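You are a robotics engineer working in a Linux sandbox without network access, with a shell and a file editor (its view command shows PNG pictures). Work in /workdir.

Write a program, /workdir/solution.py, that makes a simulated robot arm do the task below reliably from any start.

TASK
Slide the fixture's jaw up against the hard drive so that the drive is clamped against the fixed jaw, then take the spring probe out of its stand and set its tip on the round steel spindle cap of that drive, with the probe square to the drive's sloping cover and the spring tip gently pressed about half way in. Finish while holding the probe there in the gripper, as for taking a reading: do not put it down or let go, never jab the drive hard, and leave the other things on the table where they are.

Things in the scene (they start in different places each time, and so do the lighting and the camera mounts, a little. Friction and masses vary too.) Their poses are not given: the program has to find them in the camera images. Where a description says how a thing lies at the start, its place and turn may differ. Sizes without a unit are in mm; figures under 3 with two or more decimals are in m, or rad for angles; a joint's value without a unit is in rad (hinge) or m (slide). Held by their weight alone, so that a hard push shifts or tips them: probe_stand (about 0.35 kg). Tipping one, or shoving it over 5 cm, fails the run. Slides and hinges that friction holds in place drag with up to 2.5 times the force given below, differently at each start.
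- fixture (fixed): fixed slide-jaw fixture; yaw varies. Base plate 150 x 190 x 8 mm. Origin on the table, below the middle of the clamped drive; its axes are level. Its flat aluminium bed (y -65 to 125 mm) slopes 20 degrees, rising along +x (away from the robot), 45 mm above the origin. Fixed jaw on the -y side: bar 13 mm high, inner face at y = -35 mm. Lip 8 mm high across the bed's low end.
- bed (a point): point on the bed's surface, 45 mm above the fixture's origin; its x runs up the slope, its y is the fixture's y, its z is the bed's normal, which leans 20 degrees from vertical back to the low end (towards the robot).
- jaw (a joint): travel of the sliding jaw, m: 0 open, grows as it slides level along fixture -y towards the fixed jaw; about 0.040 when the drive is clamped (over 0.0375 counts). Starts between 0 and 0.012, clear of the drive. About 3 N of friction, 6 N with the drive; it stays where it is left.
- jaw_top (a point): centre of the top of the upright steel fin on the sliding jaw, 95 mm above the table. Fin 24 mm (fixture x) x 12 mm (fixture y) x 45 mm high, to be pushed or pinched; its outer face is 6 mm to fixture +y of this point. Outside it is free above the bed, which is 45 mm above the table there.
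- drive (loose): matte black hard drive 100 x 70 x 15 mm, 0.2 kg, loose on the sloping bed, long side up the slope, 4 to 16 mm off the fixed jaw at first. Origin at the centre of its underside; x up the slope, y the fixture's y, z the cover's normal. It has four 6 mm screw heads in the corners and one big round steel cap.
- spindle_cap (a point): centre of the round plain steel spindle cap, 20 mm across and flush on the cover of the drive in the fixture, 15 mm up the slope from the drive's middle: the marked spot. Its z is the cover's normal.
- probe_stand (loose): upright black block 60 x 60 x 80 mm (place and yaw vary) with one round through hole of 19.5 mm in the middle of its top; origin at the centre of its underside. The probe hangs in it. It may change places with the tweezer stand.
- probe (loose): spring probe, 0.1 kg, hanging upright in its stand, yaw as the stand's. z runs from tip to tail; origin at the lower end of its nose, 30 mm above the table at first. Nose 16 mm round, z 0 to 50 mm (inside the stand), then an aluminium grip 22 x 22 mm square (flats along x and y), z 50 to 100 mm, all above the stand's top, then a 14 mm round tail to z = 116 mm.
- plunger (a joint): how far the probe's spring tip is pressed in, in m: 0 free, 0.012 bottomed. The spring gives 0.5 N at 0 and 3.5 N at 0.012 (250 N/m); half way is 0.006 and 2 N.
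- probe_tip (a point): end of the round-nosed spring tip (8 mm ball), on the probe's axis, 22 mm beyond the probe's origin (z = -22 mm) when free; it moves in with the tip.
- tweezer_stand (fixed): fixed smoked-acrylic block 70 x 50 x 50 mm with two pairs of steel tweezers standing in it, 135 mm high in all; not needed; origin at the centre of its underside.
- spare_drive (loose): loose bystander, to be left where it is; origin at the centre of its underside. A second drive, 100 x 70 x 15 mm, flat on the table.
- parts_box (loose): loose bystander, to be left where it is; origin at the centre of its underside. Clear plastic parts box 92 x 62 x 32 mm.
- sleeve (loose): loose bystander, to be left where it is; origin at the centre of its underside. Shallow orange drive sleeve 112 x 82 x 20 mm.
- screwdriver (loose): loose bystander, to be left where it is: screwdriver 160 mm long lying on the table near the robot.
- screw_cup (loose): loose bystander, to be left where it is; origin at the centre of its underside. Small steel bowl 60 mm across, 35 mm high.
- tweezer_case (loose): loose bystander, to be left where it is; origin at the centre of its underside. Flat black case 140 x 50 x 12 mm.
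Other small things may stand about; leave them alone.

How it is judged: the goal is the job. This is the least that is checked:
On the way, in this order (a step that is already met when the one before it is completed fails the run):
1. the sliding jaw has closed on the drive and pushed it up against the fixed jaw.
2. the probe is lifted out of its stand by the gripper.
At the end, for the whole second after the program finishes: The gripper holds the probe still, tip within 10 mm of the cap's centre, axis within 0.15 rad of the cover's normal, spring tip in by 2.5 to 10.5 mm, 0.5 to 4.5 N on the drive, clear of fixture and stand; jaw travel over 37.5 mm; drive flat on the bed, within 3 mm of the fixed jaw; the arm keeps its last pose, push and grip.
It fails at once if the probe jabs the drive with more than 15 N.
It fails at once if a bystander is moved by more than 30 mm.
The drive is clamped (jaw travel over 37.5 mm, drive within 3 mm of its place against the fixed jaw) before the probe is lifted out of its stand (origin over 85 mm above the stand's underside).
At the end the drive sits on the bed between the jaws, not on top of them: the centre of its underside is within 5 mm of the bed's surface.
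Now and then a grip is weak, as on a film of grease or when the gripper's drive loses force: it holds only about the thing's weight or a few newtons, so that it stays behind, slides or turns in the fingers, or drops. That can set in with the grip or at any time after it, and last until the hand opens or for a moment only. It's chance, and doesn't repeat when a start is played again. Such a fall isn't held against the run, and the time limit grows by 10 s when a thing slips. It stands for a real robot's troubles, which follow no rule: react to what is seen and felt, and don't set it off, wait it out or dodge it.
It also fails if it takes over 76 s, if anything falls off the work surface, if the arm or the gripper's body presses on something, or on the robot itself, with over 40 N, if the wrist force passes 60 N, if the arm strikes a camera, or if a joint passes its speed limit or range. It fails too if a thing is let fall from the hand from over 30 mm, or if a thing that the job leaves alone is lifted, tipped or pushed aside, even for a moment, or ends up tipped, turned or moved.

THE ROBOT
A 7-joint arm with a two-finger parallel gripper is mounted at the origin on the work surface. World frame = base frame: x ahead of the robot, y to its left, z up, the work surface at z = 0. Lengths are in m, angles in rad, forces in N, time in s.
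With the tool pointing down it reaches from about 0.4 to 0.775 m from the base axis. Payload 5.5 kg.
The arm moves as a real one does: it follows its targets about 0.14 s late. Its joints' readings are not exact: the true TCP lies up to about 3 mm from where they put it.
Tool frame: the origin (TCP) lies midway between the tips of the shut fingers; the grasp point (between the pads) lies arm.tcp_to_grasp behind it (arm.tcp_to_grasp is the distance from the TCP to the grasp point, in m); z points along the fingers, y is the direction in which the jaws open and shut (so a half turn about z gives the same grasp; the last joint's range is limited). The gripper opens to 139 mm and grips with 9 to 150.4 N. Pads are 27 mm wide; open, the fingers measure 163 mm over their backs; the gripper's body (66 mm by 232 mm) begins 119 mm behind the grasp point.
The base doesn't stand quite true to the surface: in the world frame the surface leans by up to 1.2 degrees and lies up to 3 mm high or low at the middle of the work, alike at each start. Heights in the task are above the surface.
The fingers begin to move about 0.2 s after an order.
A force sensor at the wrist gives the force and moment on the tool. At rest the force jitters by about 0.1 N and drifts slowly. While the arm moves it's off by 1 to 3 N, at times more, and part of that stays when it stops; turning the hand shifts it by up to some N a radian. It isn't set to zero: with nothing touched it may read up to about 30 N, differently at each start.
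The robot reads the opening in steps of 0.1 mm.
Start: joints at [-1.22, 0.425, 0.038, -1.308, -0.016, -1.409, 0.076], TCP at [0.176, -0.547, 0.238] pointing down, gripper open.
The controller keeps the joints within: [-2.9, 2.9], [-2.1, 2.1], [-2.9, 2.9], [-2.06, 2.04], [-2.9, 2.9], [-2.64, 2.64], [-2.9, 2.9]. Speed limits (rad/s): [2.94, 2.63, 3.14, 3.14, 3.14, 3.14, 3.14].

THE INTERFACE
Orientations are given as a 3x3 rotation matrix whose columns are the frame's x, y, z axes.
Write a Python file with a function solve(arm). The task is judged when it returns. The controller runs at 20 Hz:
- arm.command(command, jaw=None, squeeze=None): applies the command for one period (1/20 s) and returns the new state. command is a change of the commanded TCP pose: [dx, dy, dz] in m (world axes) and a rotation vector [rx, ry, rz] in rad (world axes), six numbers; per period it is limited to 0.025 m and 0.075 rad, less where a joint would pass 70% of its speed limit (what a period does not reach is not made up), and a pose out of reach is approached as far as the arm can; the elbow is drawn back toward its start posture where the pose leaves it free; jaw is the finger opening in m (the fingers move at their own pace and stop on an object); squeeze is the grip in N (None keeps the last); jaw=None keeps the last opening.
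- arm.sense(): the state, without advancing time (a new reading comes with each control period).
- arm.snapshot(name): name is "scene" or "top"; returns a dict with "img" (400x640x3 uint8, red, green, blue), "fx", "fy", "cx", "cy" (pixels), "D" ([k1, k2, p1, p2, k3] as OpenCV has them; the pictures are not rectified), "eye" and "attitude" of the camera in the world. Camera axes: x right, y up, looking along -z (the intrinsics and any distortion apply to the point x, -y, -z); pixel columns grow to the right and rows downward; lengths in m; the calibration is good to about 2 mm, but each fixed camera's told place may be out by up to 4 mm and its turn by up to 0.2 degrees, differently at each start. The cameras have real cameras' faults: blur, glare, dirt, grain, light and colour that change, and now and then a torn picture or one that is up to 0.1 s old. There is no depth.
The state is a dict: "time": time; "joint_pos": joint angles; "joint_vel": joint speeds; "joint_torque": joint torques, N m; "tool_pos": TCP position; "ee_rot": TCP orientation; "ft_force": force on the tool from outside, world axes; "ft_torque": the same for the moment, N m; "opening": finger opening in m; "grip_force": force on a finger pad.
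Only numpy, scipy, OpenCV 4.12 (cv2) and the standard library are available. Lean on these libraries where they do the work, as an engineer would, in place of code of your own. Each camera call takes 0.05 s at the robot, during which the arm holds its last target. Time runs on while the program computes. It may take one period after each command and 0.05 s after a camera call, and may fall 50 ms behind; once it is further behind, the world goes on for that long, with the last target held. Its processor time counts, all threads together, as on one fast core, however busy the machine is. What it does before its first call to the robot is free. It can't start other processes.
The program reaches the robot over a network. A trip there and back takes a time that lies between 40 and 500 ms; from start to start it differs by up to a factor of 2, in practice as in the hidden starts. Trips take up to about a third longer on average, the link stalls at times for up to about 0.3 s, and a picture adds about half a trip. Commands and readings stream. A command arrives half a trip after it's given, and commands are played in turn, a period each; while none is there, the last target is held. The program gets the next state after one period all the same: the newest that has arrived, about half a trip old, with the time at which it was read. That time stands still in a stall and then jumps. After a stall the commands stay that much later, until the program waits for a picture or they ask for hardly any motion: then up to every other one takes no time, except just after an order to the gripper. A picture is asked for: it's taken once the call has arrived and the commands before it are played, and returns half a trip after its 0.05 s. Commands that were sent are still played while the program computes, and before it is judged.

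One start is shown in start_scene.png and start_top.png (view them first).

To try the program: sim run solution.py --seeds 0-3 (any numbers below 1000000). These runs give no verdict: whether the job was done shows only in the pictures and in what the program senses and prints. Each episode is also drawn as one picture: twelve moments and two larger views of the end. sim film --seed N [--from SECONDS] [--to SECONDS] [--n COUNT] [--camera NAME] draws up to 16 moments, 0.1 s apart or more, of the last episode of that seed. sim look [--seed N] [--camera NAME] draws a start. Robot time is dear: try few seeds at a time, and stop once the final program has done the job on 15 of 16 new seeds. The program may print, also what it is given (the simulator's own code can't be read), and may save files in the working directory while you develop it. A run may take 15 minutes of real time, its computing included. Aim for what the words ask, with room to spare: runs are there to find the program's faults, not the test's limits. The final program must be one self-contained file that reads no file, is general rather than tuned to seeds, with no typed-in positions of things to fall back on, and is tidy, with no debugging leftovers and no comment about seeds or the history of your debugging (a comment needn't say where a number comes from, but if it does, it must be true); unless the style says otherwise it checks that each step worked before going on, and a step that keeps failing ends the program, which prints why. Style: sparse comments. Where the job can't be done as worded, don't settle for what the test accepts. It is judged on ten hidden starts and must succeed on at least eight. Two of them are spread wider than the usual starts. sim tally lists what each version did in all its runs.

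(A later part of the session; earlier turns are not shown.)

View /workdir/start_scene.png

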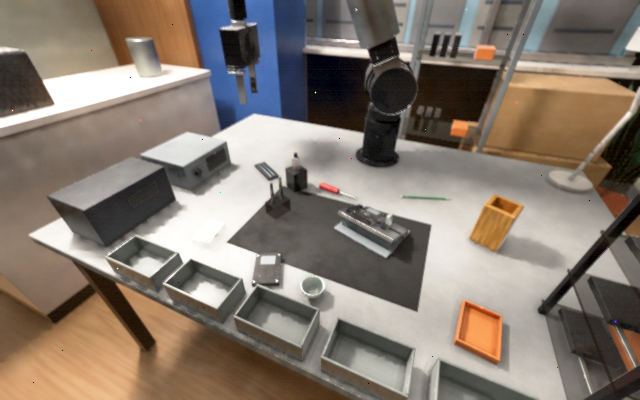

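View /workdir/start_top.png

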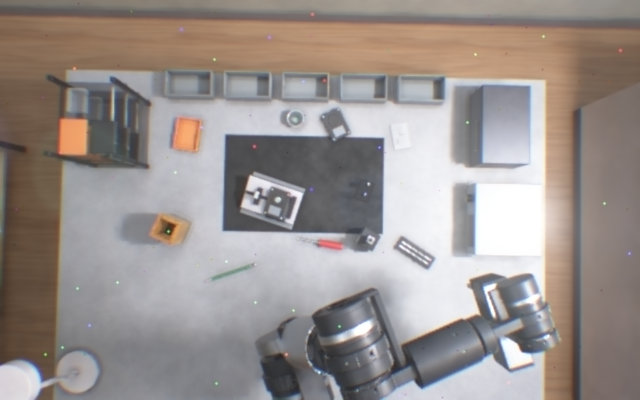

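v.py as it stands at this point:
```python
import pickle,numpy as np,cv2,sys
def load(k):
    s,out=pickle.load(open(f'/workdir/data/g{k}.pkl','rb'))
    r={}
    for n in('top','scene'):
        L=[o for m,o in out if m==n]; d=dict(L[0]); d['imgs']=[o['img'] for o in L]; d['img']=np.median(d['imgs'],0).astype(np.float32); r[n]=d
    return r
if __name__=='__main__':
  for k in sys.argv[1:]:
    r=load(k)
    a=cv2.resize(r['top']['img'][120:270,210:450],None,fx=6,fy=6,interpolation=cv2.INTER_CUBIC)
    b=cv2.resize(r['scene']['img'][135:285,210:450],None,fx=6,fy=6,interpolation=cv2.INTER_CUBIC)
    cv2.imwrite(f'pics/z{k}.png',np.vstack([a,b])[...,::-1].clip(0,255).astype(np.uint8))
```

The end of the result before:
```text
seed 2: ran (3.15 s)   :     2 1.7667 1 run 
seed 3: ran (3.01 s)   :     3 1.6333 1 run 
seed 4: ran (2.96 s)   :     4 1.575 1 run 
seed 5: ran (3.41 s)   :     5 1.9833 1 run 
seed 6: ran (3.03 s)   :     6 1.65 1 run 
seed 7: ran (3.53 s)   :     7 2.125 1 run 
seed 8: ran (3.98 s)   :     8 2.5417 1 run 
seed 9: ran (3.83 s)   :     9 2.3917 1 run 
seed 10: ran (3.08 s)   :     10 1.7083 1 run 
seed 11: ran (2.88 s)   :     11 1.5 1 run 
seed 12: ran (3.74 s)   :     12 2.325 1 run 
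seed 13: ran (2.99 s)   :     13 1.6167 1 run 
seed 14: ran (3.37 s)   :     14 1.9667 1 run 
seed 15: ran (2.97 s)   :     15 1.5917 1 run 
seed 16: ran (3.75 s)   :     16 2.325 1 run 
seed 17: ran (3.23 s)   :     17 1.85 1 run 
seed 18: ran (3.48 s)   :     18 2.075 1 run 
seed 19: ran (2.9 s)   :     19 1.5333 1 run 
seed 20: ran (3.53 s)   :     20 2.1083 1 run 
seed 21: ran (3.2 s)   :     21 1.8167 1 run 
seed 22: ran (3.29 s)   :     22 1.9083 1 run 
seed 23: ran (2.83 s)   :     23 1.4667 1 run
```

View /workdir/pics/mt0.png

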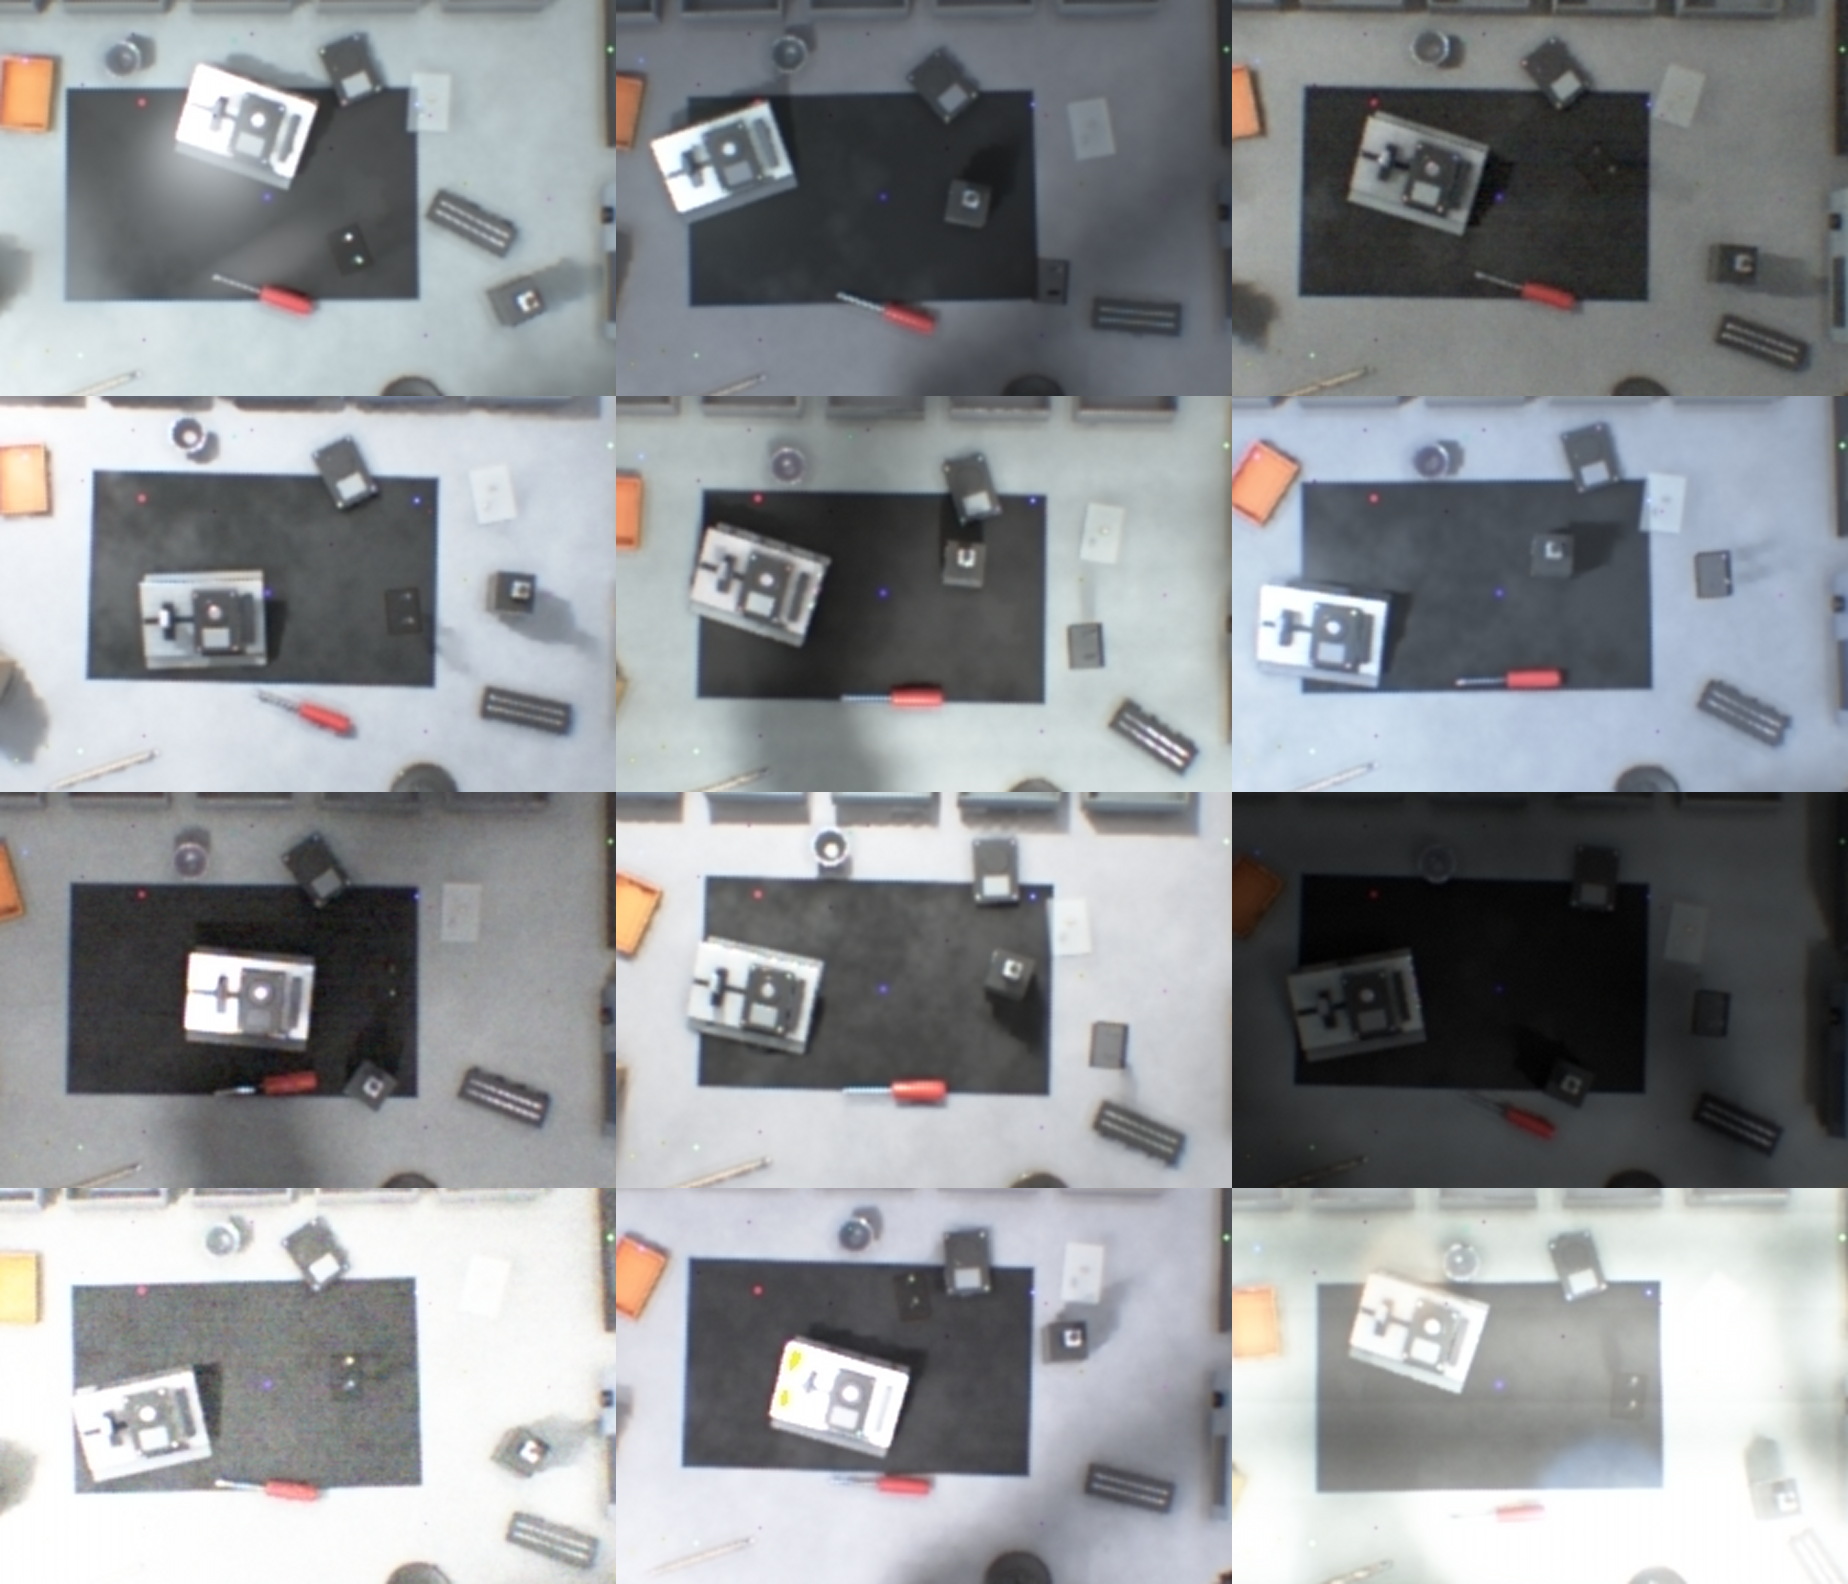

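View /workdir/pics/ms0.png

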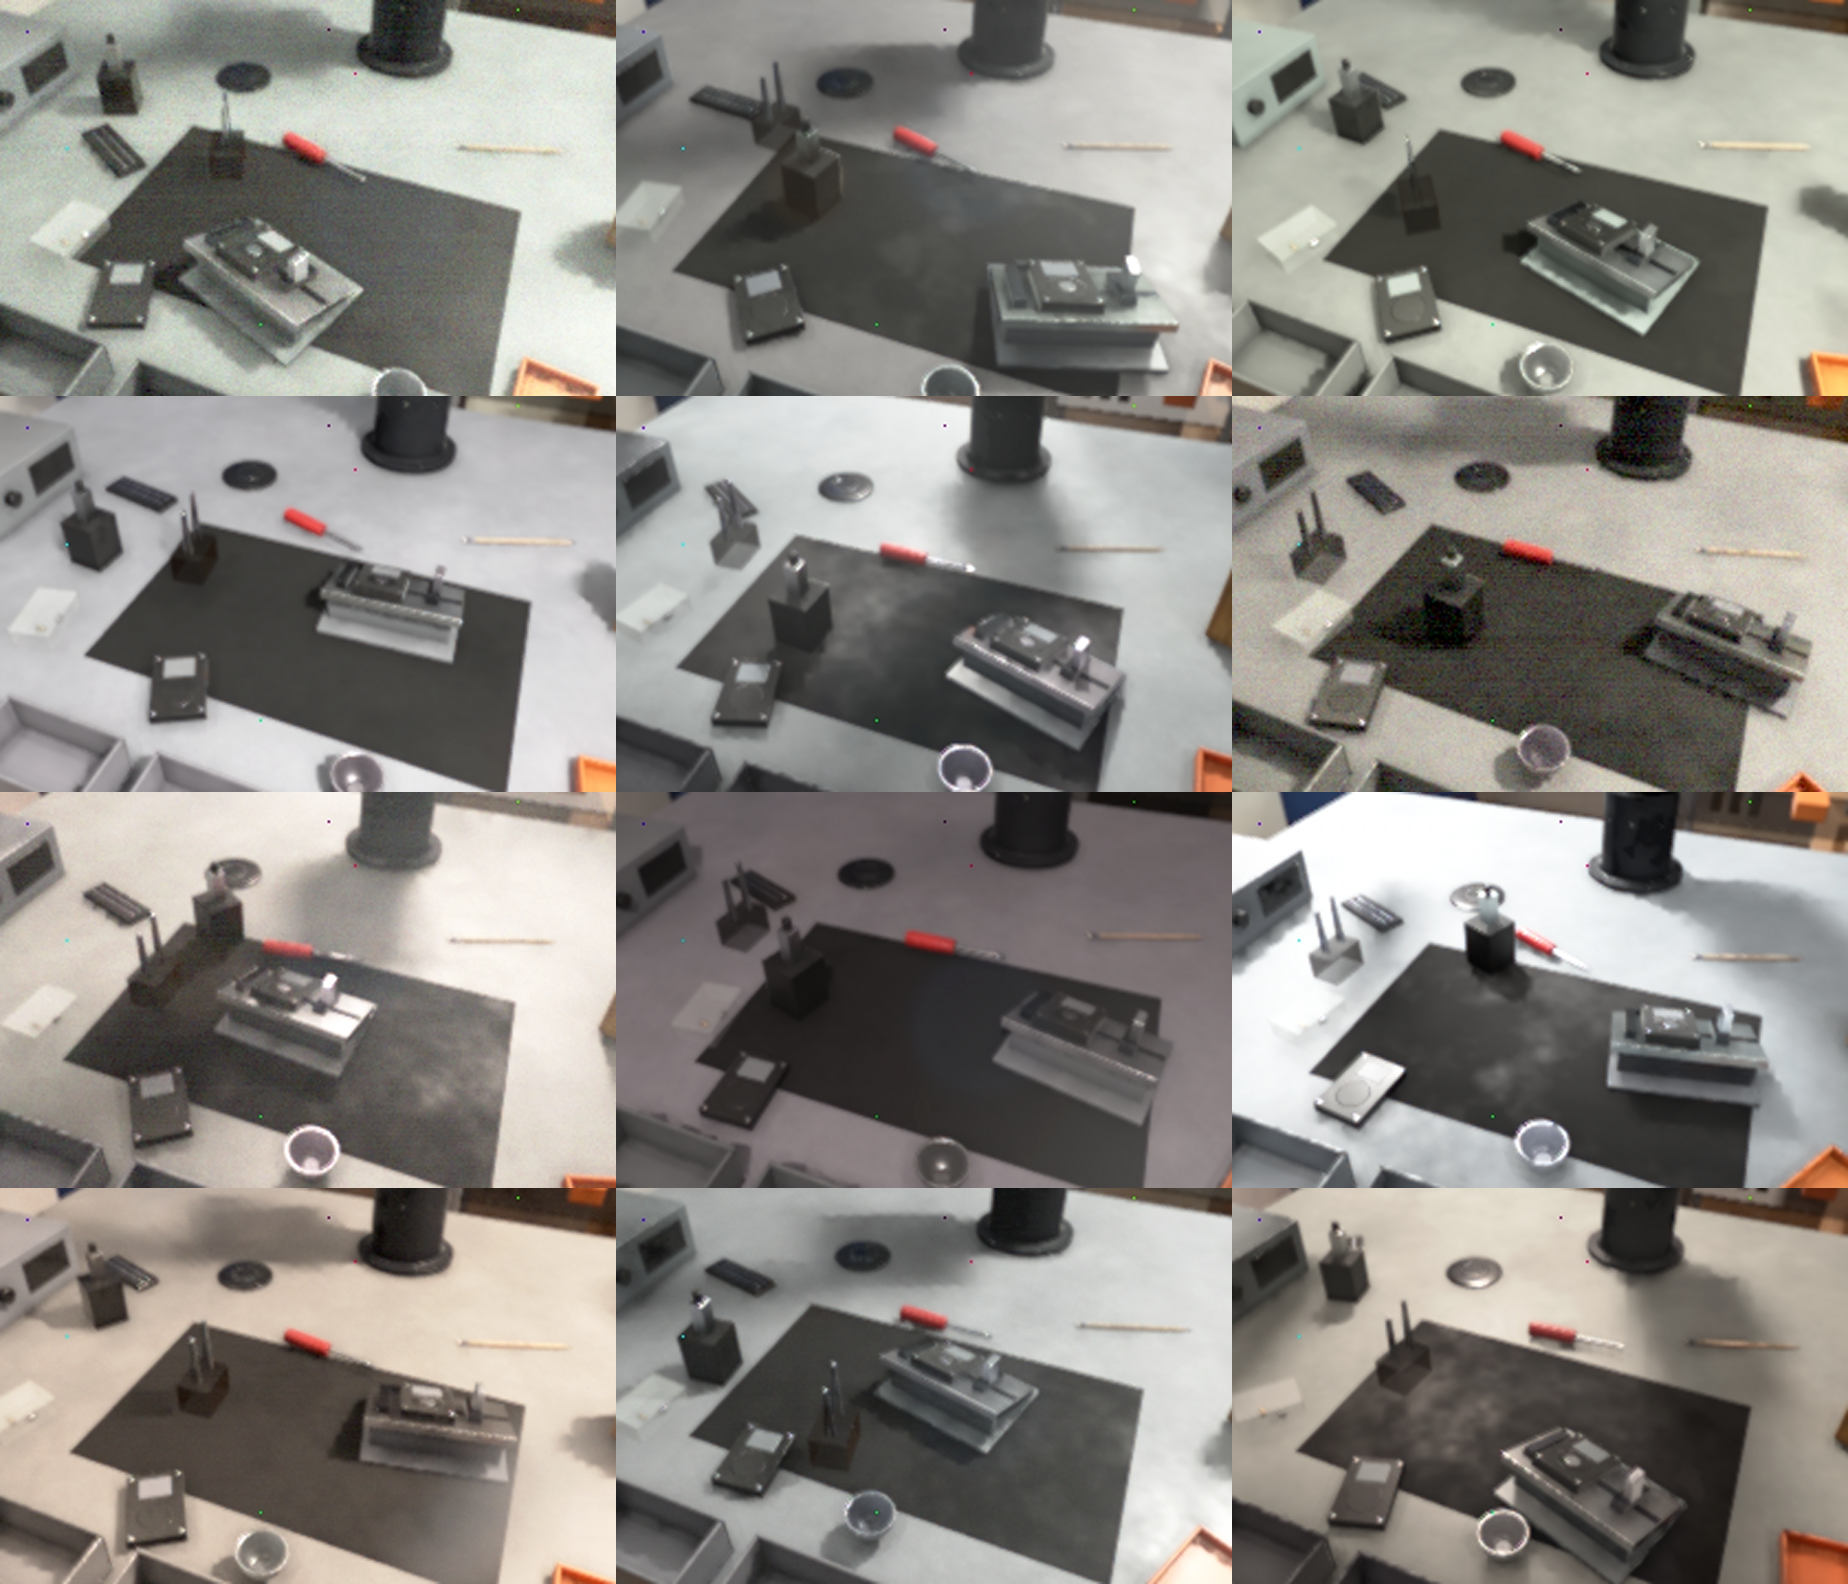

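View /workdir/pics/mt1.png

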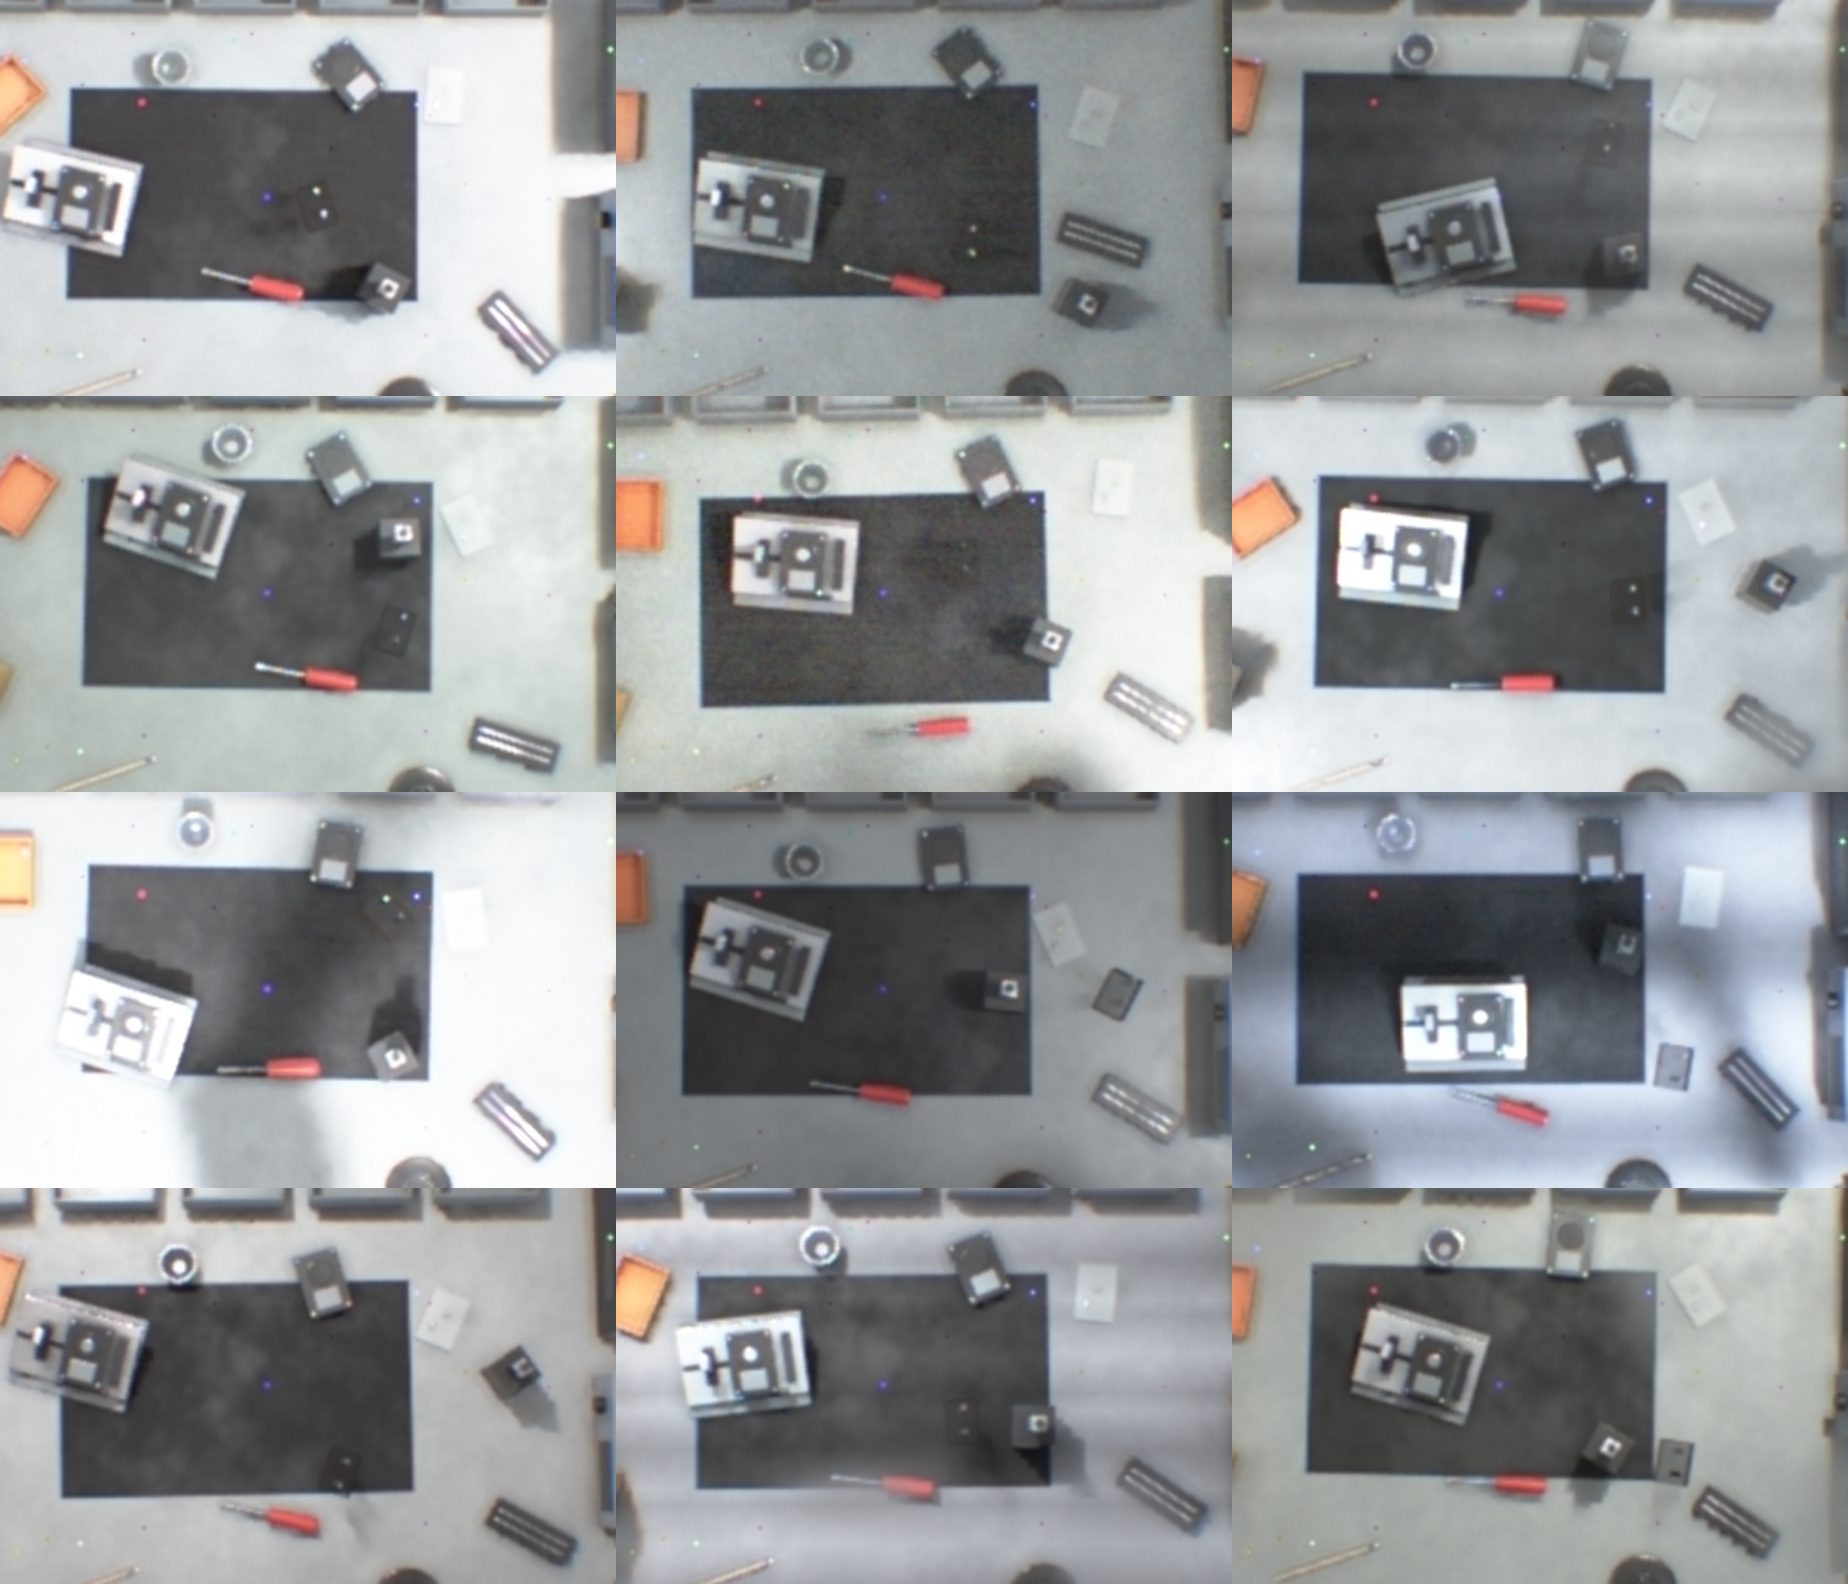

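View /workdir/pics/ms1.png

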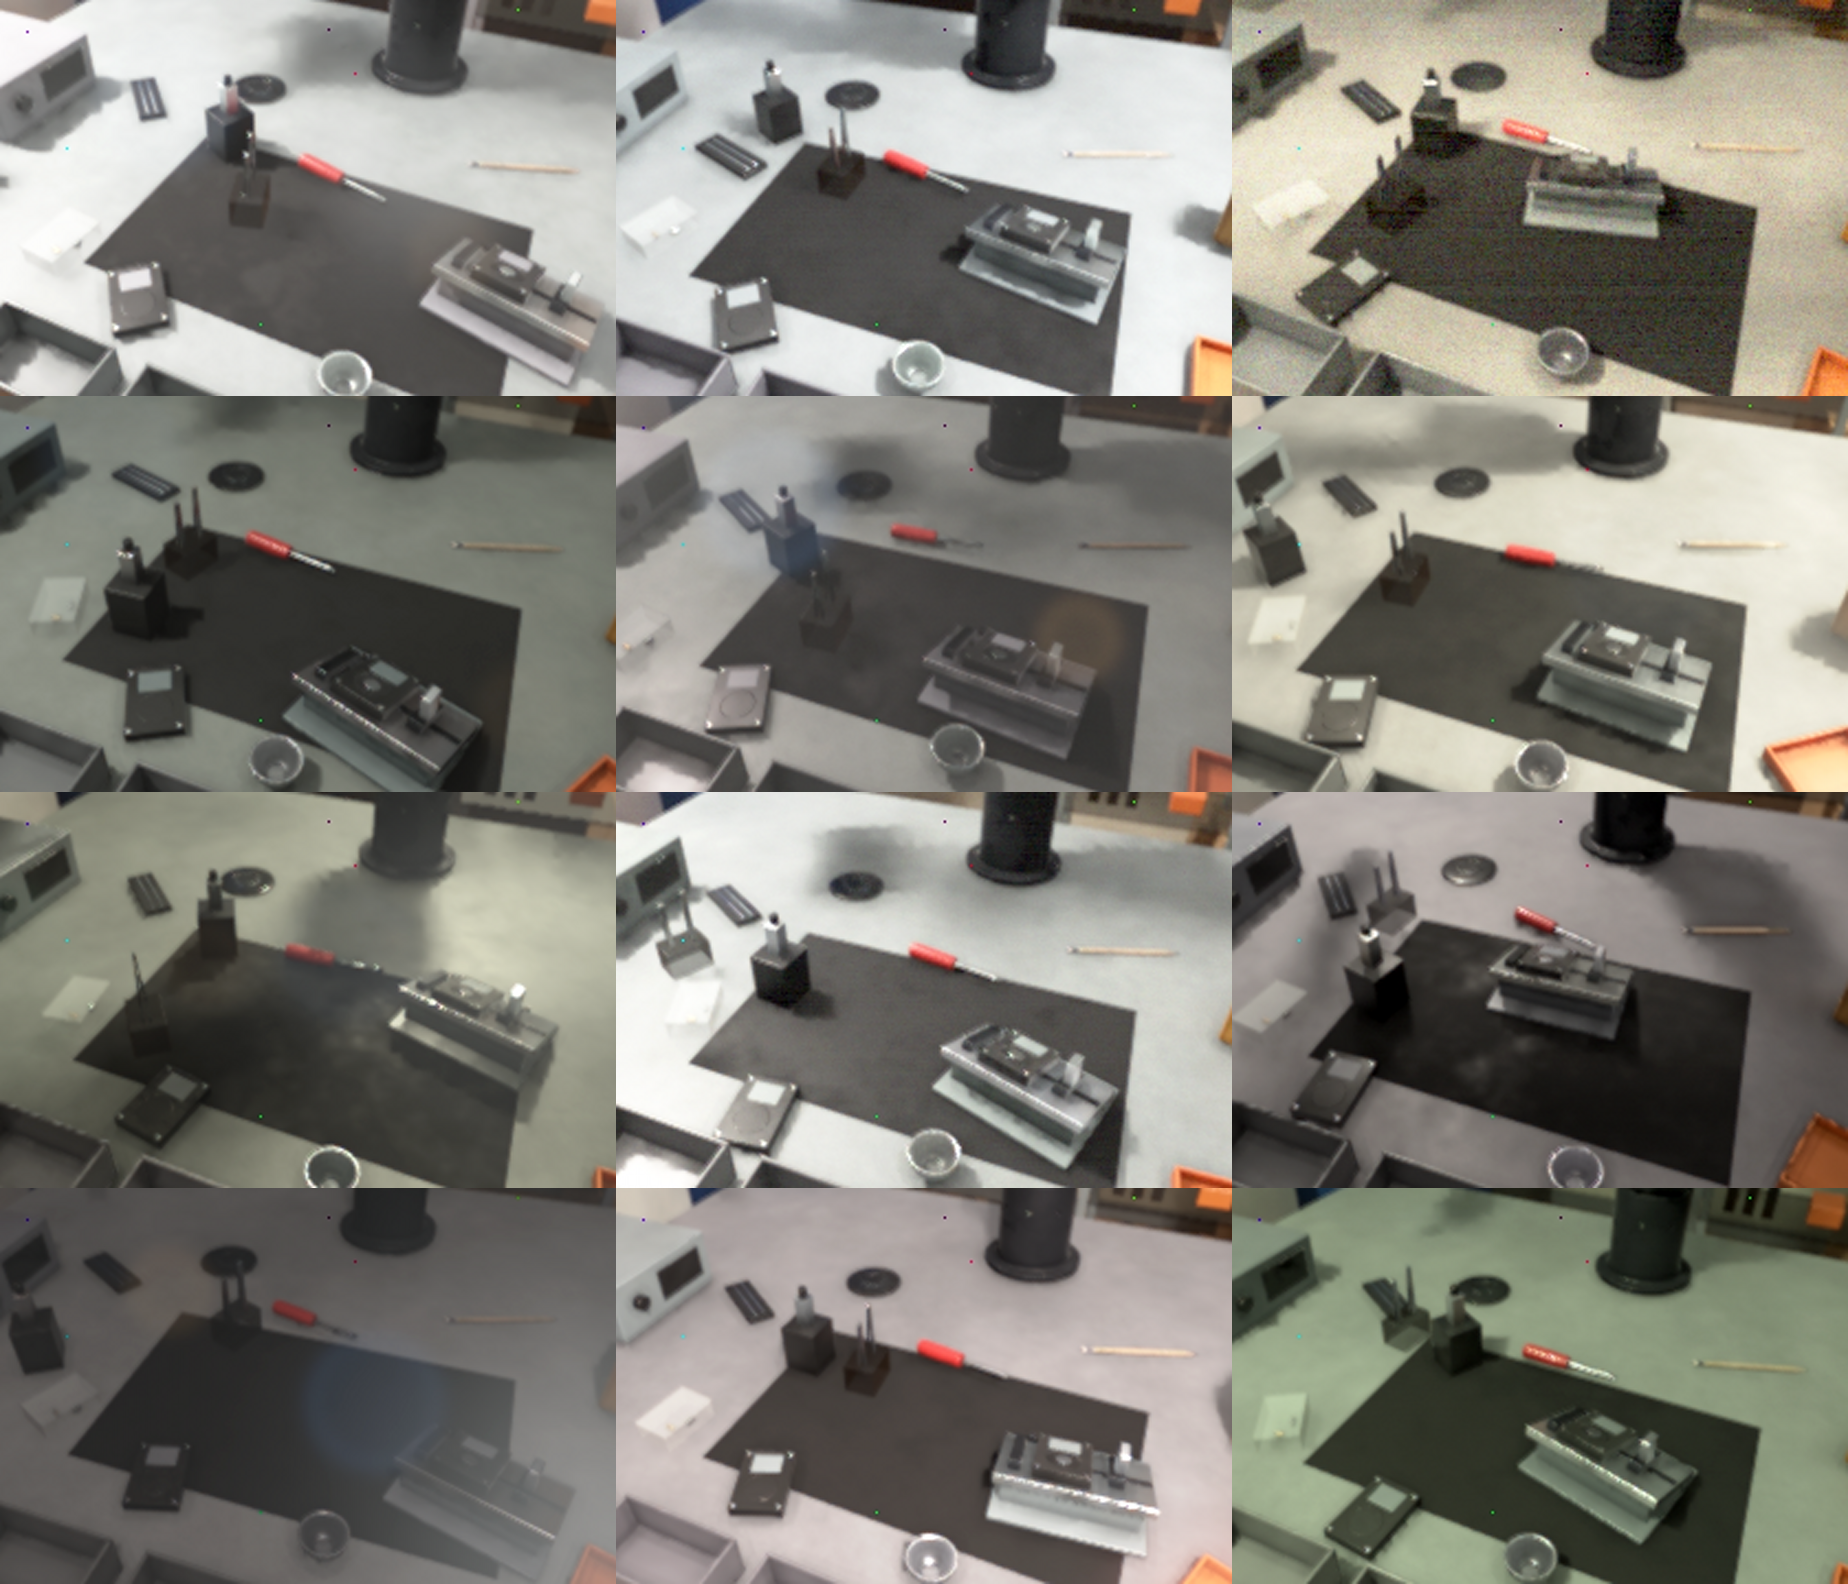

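```bash
cd /workdir; cat > p0.py <<'E'
from v import *
from scipy.spatial.transform import Rotation as Ro
def Rz(a): return Ro.from_rotvec([0,0,a]).as_matrix()
def proj(c,P):
    q=(P-c['eye'])@c['attitude']; x=q[...,0]/-q[...,2]; y=q[...,1]/q[...,2]
    r=x*x+y*y; f=1+c['D'][0]*r+c['D'][1]*r*r
    return np.stack([c['fx']*x*f+c['cx'],c['fy']*y*f+c['cy']],-1).astype(np.float32)
def samp(c,im,P,i=cv2.INTER_CUBIC): return cv2.remap(im,proj(c,P),None,i)
BED=Ro.from_rotvec([0,-np.radians(20),0]).as_matrix()
if __name__=='__main__':
  from scipy.optimize import minimize
  xs=np.arange(.25,.85,.003); ys=np.arange(-.3,.5,.003)
  X,Y=np.meshgrid(xs,ys,indexing='ij')
  def tm(x,y):
    t=np.ones_like(x); t[(abs(x)<.047)&(y>-.025)&(y<.045)]=0; t[(abs(x)<.04)&(y>-.05)&(y<-.035)]=0
    t[np.hypot(x-.013,y-.01)<.01]=1; t[(abs(x+.028)<.013)&(abs(y-.01)<.022)]=.6
    t[(abs(x)<.02)&(abs(y-.075)<.008)]=.3
    return t
  res={}
  for k in range(24):
    r=load(k);c=r['top'];g=c['img'].mean(2)
    o=samp(c,g,np.stack([X,Y,X*0+.055],-1));best=(-1,)
    u,v=np.meshgrid(np.arange(-30,31)*.003,np.arange(-45,46)*.003,indexing='ij')
    for a in np.radians(np.arange(-40,41,2)):
        x=u*np.cos(a)+v*np.sin(a);y=-u*np.sin(a)+v*np.cos(a)
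        m=((abs(x)<.058)&(y>-.062)&(y<.12)).astype(np.float32)
        s=cv2.matchTemplate(o,cv2.GaussianBlur(tm(x,y).astype(np.float32),(0,0),1),cv2.TM_CCOEFF_NORMED,mask=m)
        s=np.nan_to_num(s,posinf=0);i,j=np.unravel_index(s.argmax(),s.shape)
        if s[i,j]>best[0]:best=(s[i,j],xs[i+30],ys[j+45],a)
    print(k,np.round(best,3));res[k]=best[1:]
  pickle.dump(res,open('f0.pkl','wb'))
  u,v=np.meshgrid(np.arange(.1,-.1,-.0005),np.arange(.15,-.1,-.0005),indexing='ij')
  L=np.stack([u,v,u*0],-1)@BED.T+[0,0,.045]
  T=[]
  for k in (1,3,5,7,13,15,17,19,22):
    r=load(k);c=r['top'];x,y,a=res[k]
    o=samp(c,c['img'],L@Rz(a).T+[x,y,0]);T.append(o*255/o.max())
  cv2.imwrite('pics/a.png',np.vstack([np.hstack(T[i*3:i*3+3]) for i in range(3)])[...,::-1].clip(0,255).astype(np.uint8))
  T=[]
  for k,(x,y) in ((1,(405,250)),(4,(383,252)),(7,(403,262)),(15,(366,272)),(17,(371,252)),(22,(397,261))):
    o=load(k)['scene']['img'][y-42:y+42,x-55:x+55];T.append(cv2.resize(o*255/np.percentile(o,99),None,fx=8,fy=8,interpolation=cv2.INTER_CUBIC))
  cv2.imwrite('pics/b.png',np.vstack([np.hstack(T[i*2:i*2+2]) for i in range(3)])[...,::-1].clip(0,255).astype(np.uint8))
E
python3 p0.py
```

View /workdir/pics/a.png

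View /workdir/pics/b.png

```text
0 [ 0.853  0.658 -0.033 -0.349]
1 [0.78  0.622 0.195 0.314]
2 [0.691 0.679 0.222 0.   ]
3 [0.732 0.439 0.222 0.   ]
4 [ 0.726  0.562  0.159 -0.279]
5 [ 0.725  0.478  0.21  -0.14 ]
6 [ 0.777  0.541 -0.042 -0.07 ]
7 [0.715 0.673 0.222 0.   ]
8 [0.711 0.523 0.147 0.209]
9 [0.672 0.61  0.225 0.   ]
10 [ 0.678  0.706  0.354 -0.419]
11 [0.663 0.433 0.225 0.   ]
12 [ 0.704  0.541  0.249 -0.209]
13 [ 0.705  0.538  0.147 -0.14 ]
14 [0.673 0.433 0.228 0.   ]
15 [0.683 0.436 0.228 0.   ]
16 [0.677 0.433 0.219 0.   ]
17 [ 0.772  0.589  0.114 -0.105]
18 [0.672 0.67  0.225 0.   ]
19 [ 0.694  0.604  0.132 -0.279]
20 [0.666 0.436 0.219 0.   ]
21 [0.68  0.442 0.231 0.   ]
22 [0.697 0.589 0.171 0.105]
23 [0.692 0.673 0.225 0.   ]
```

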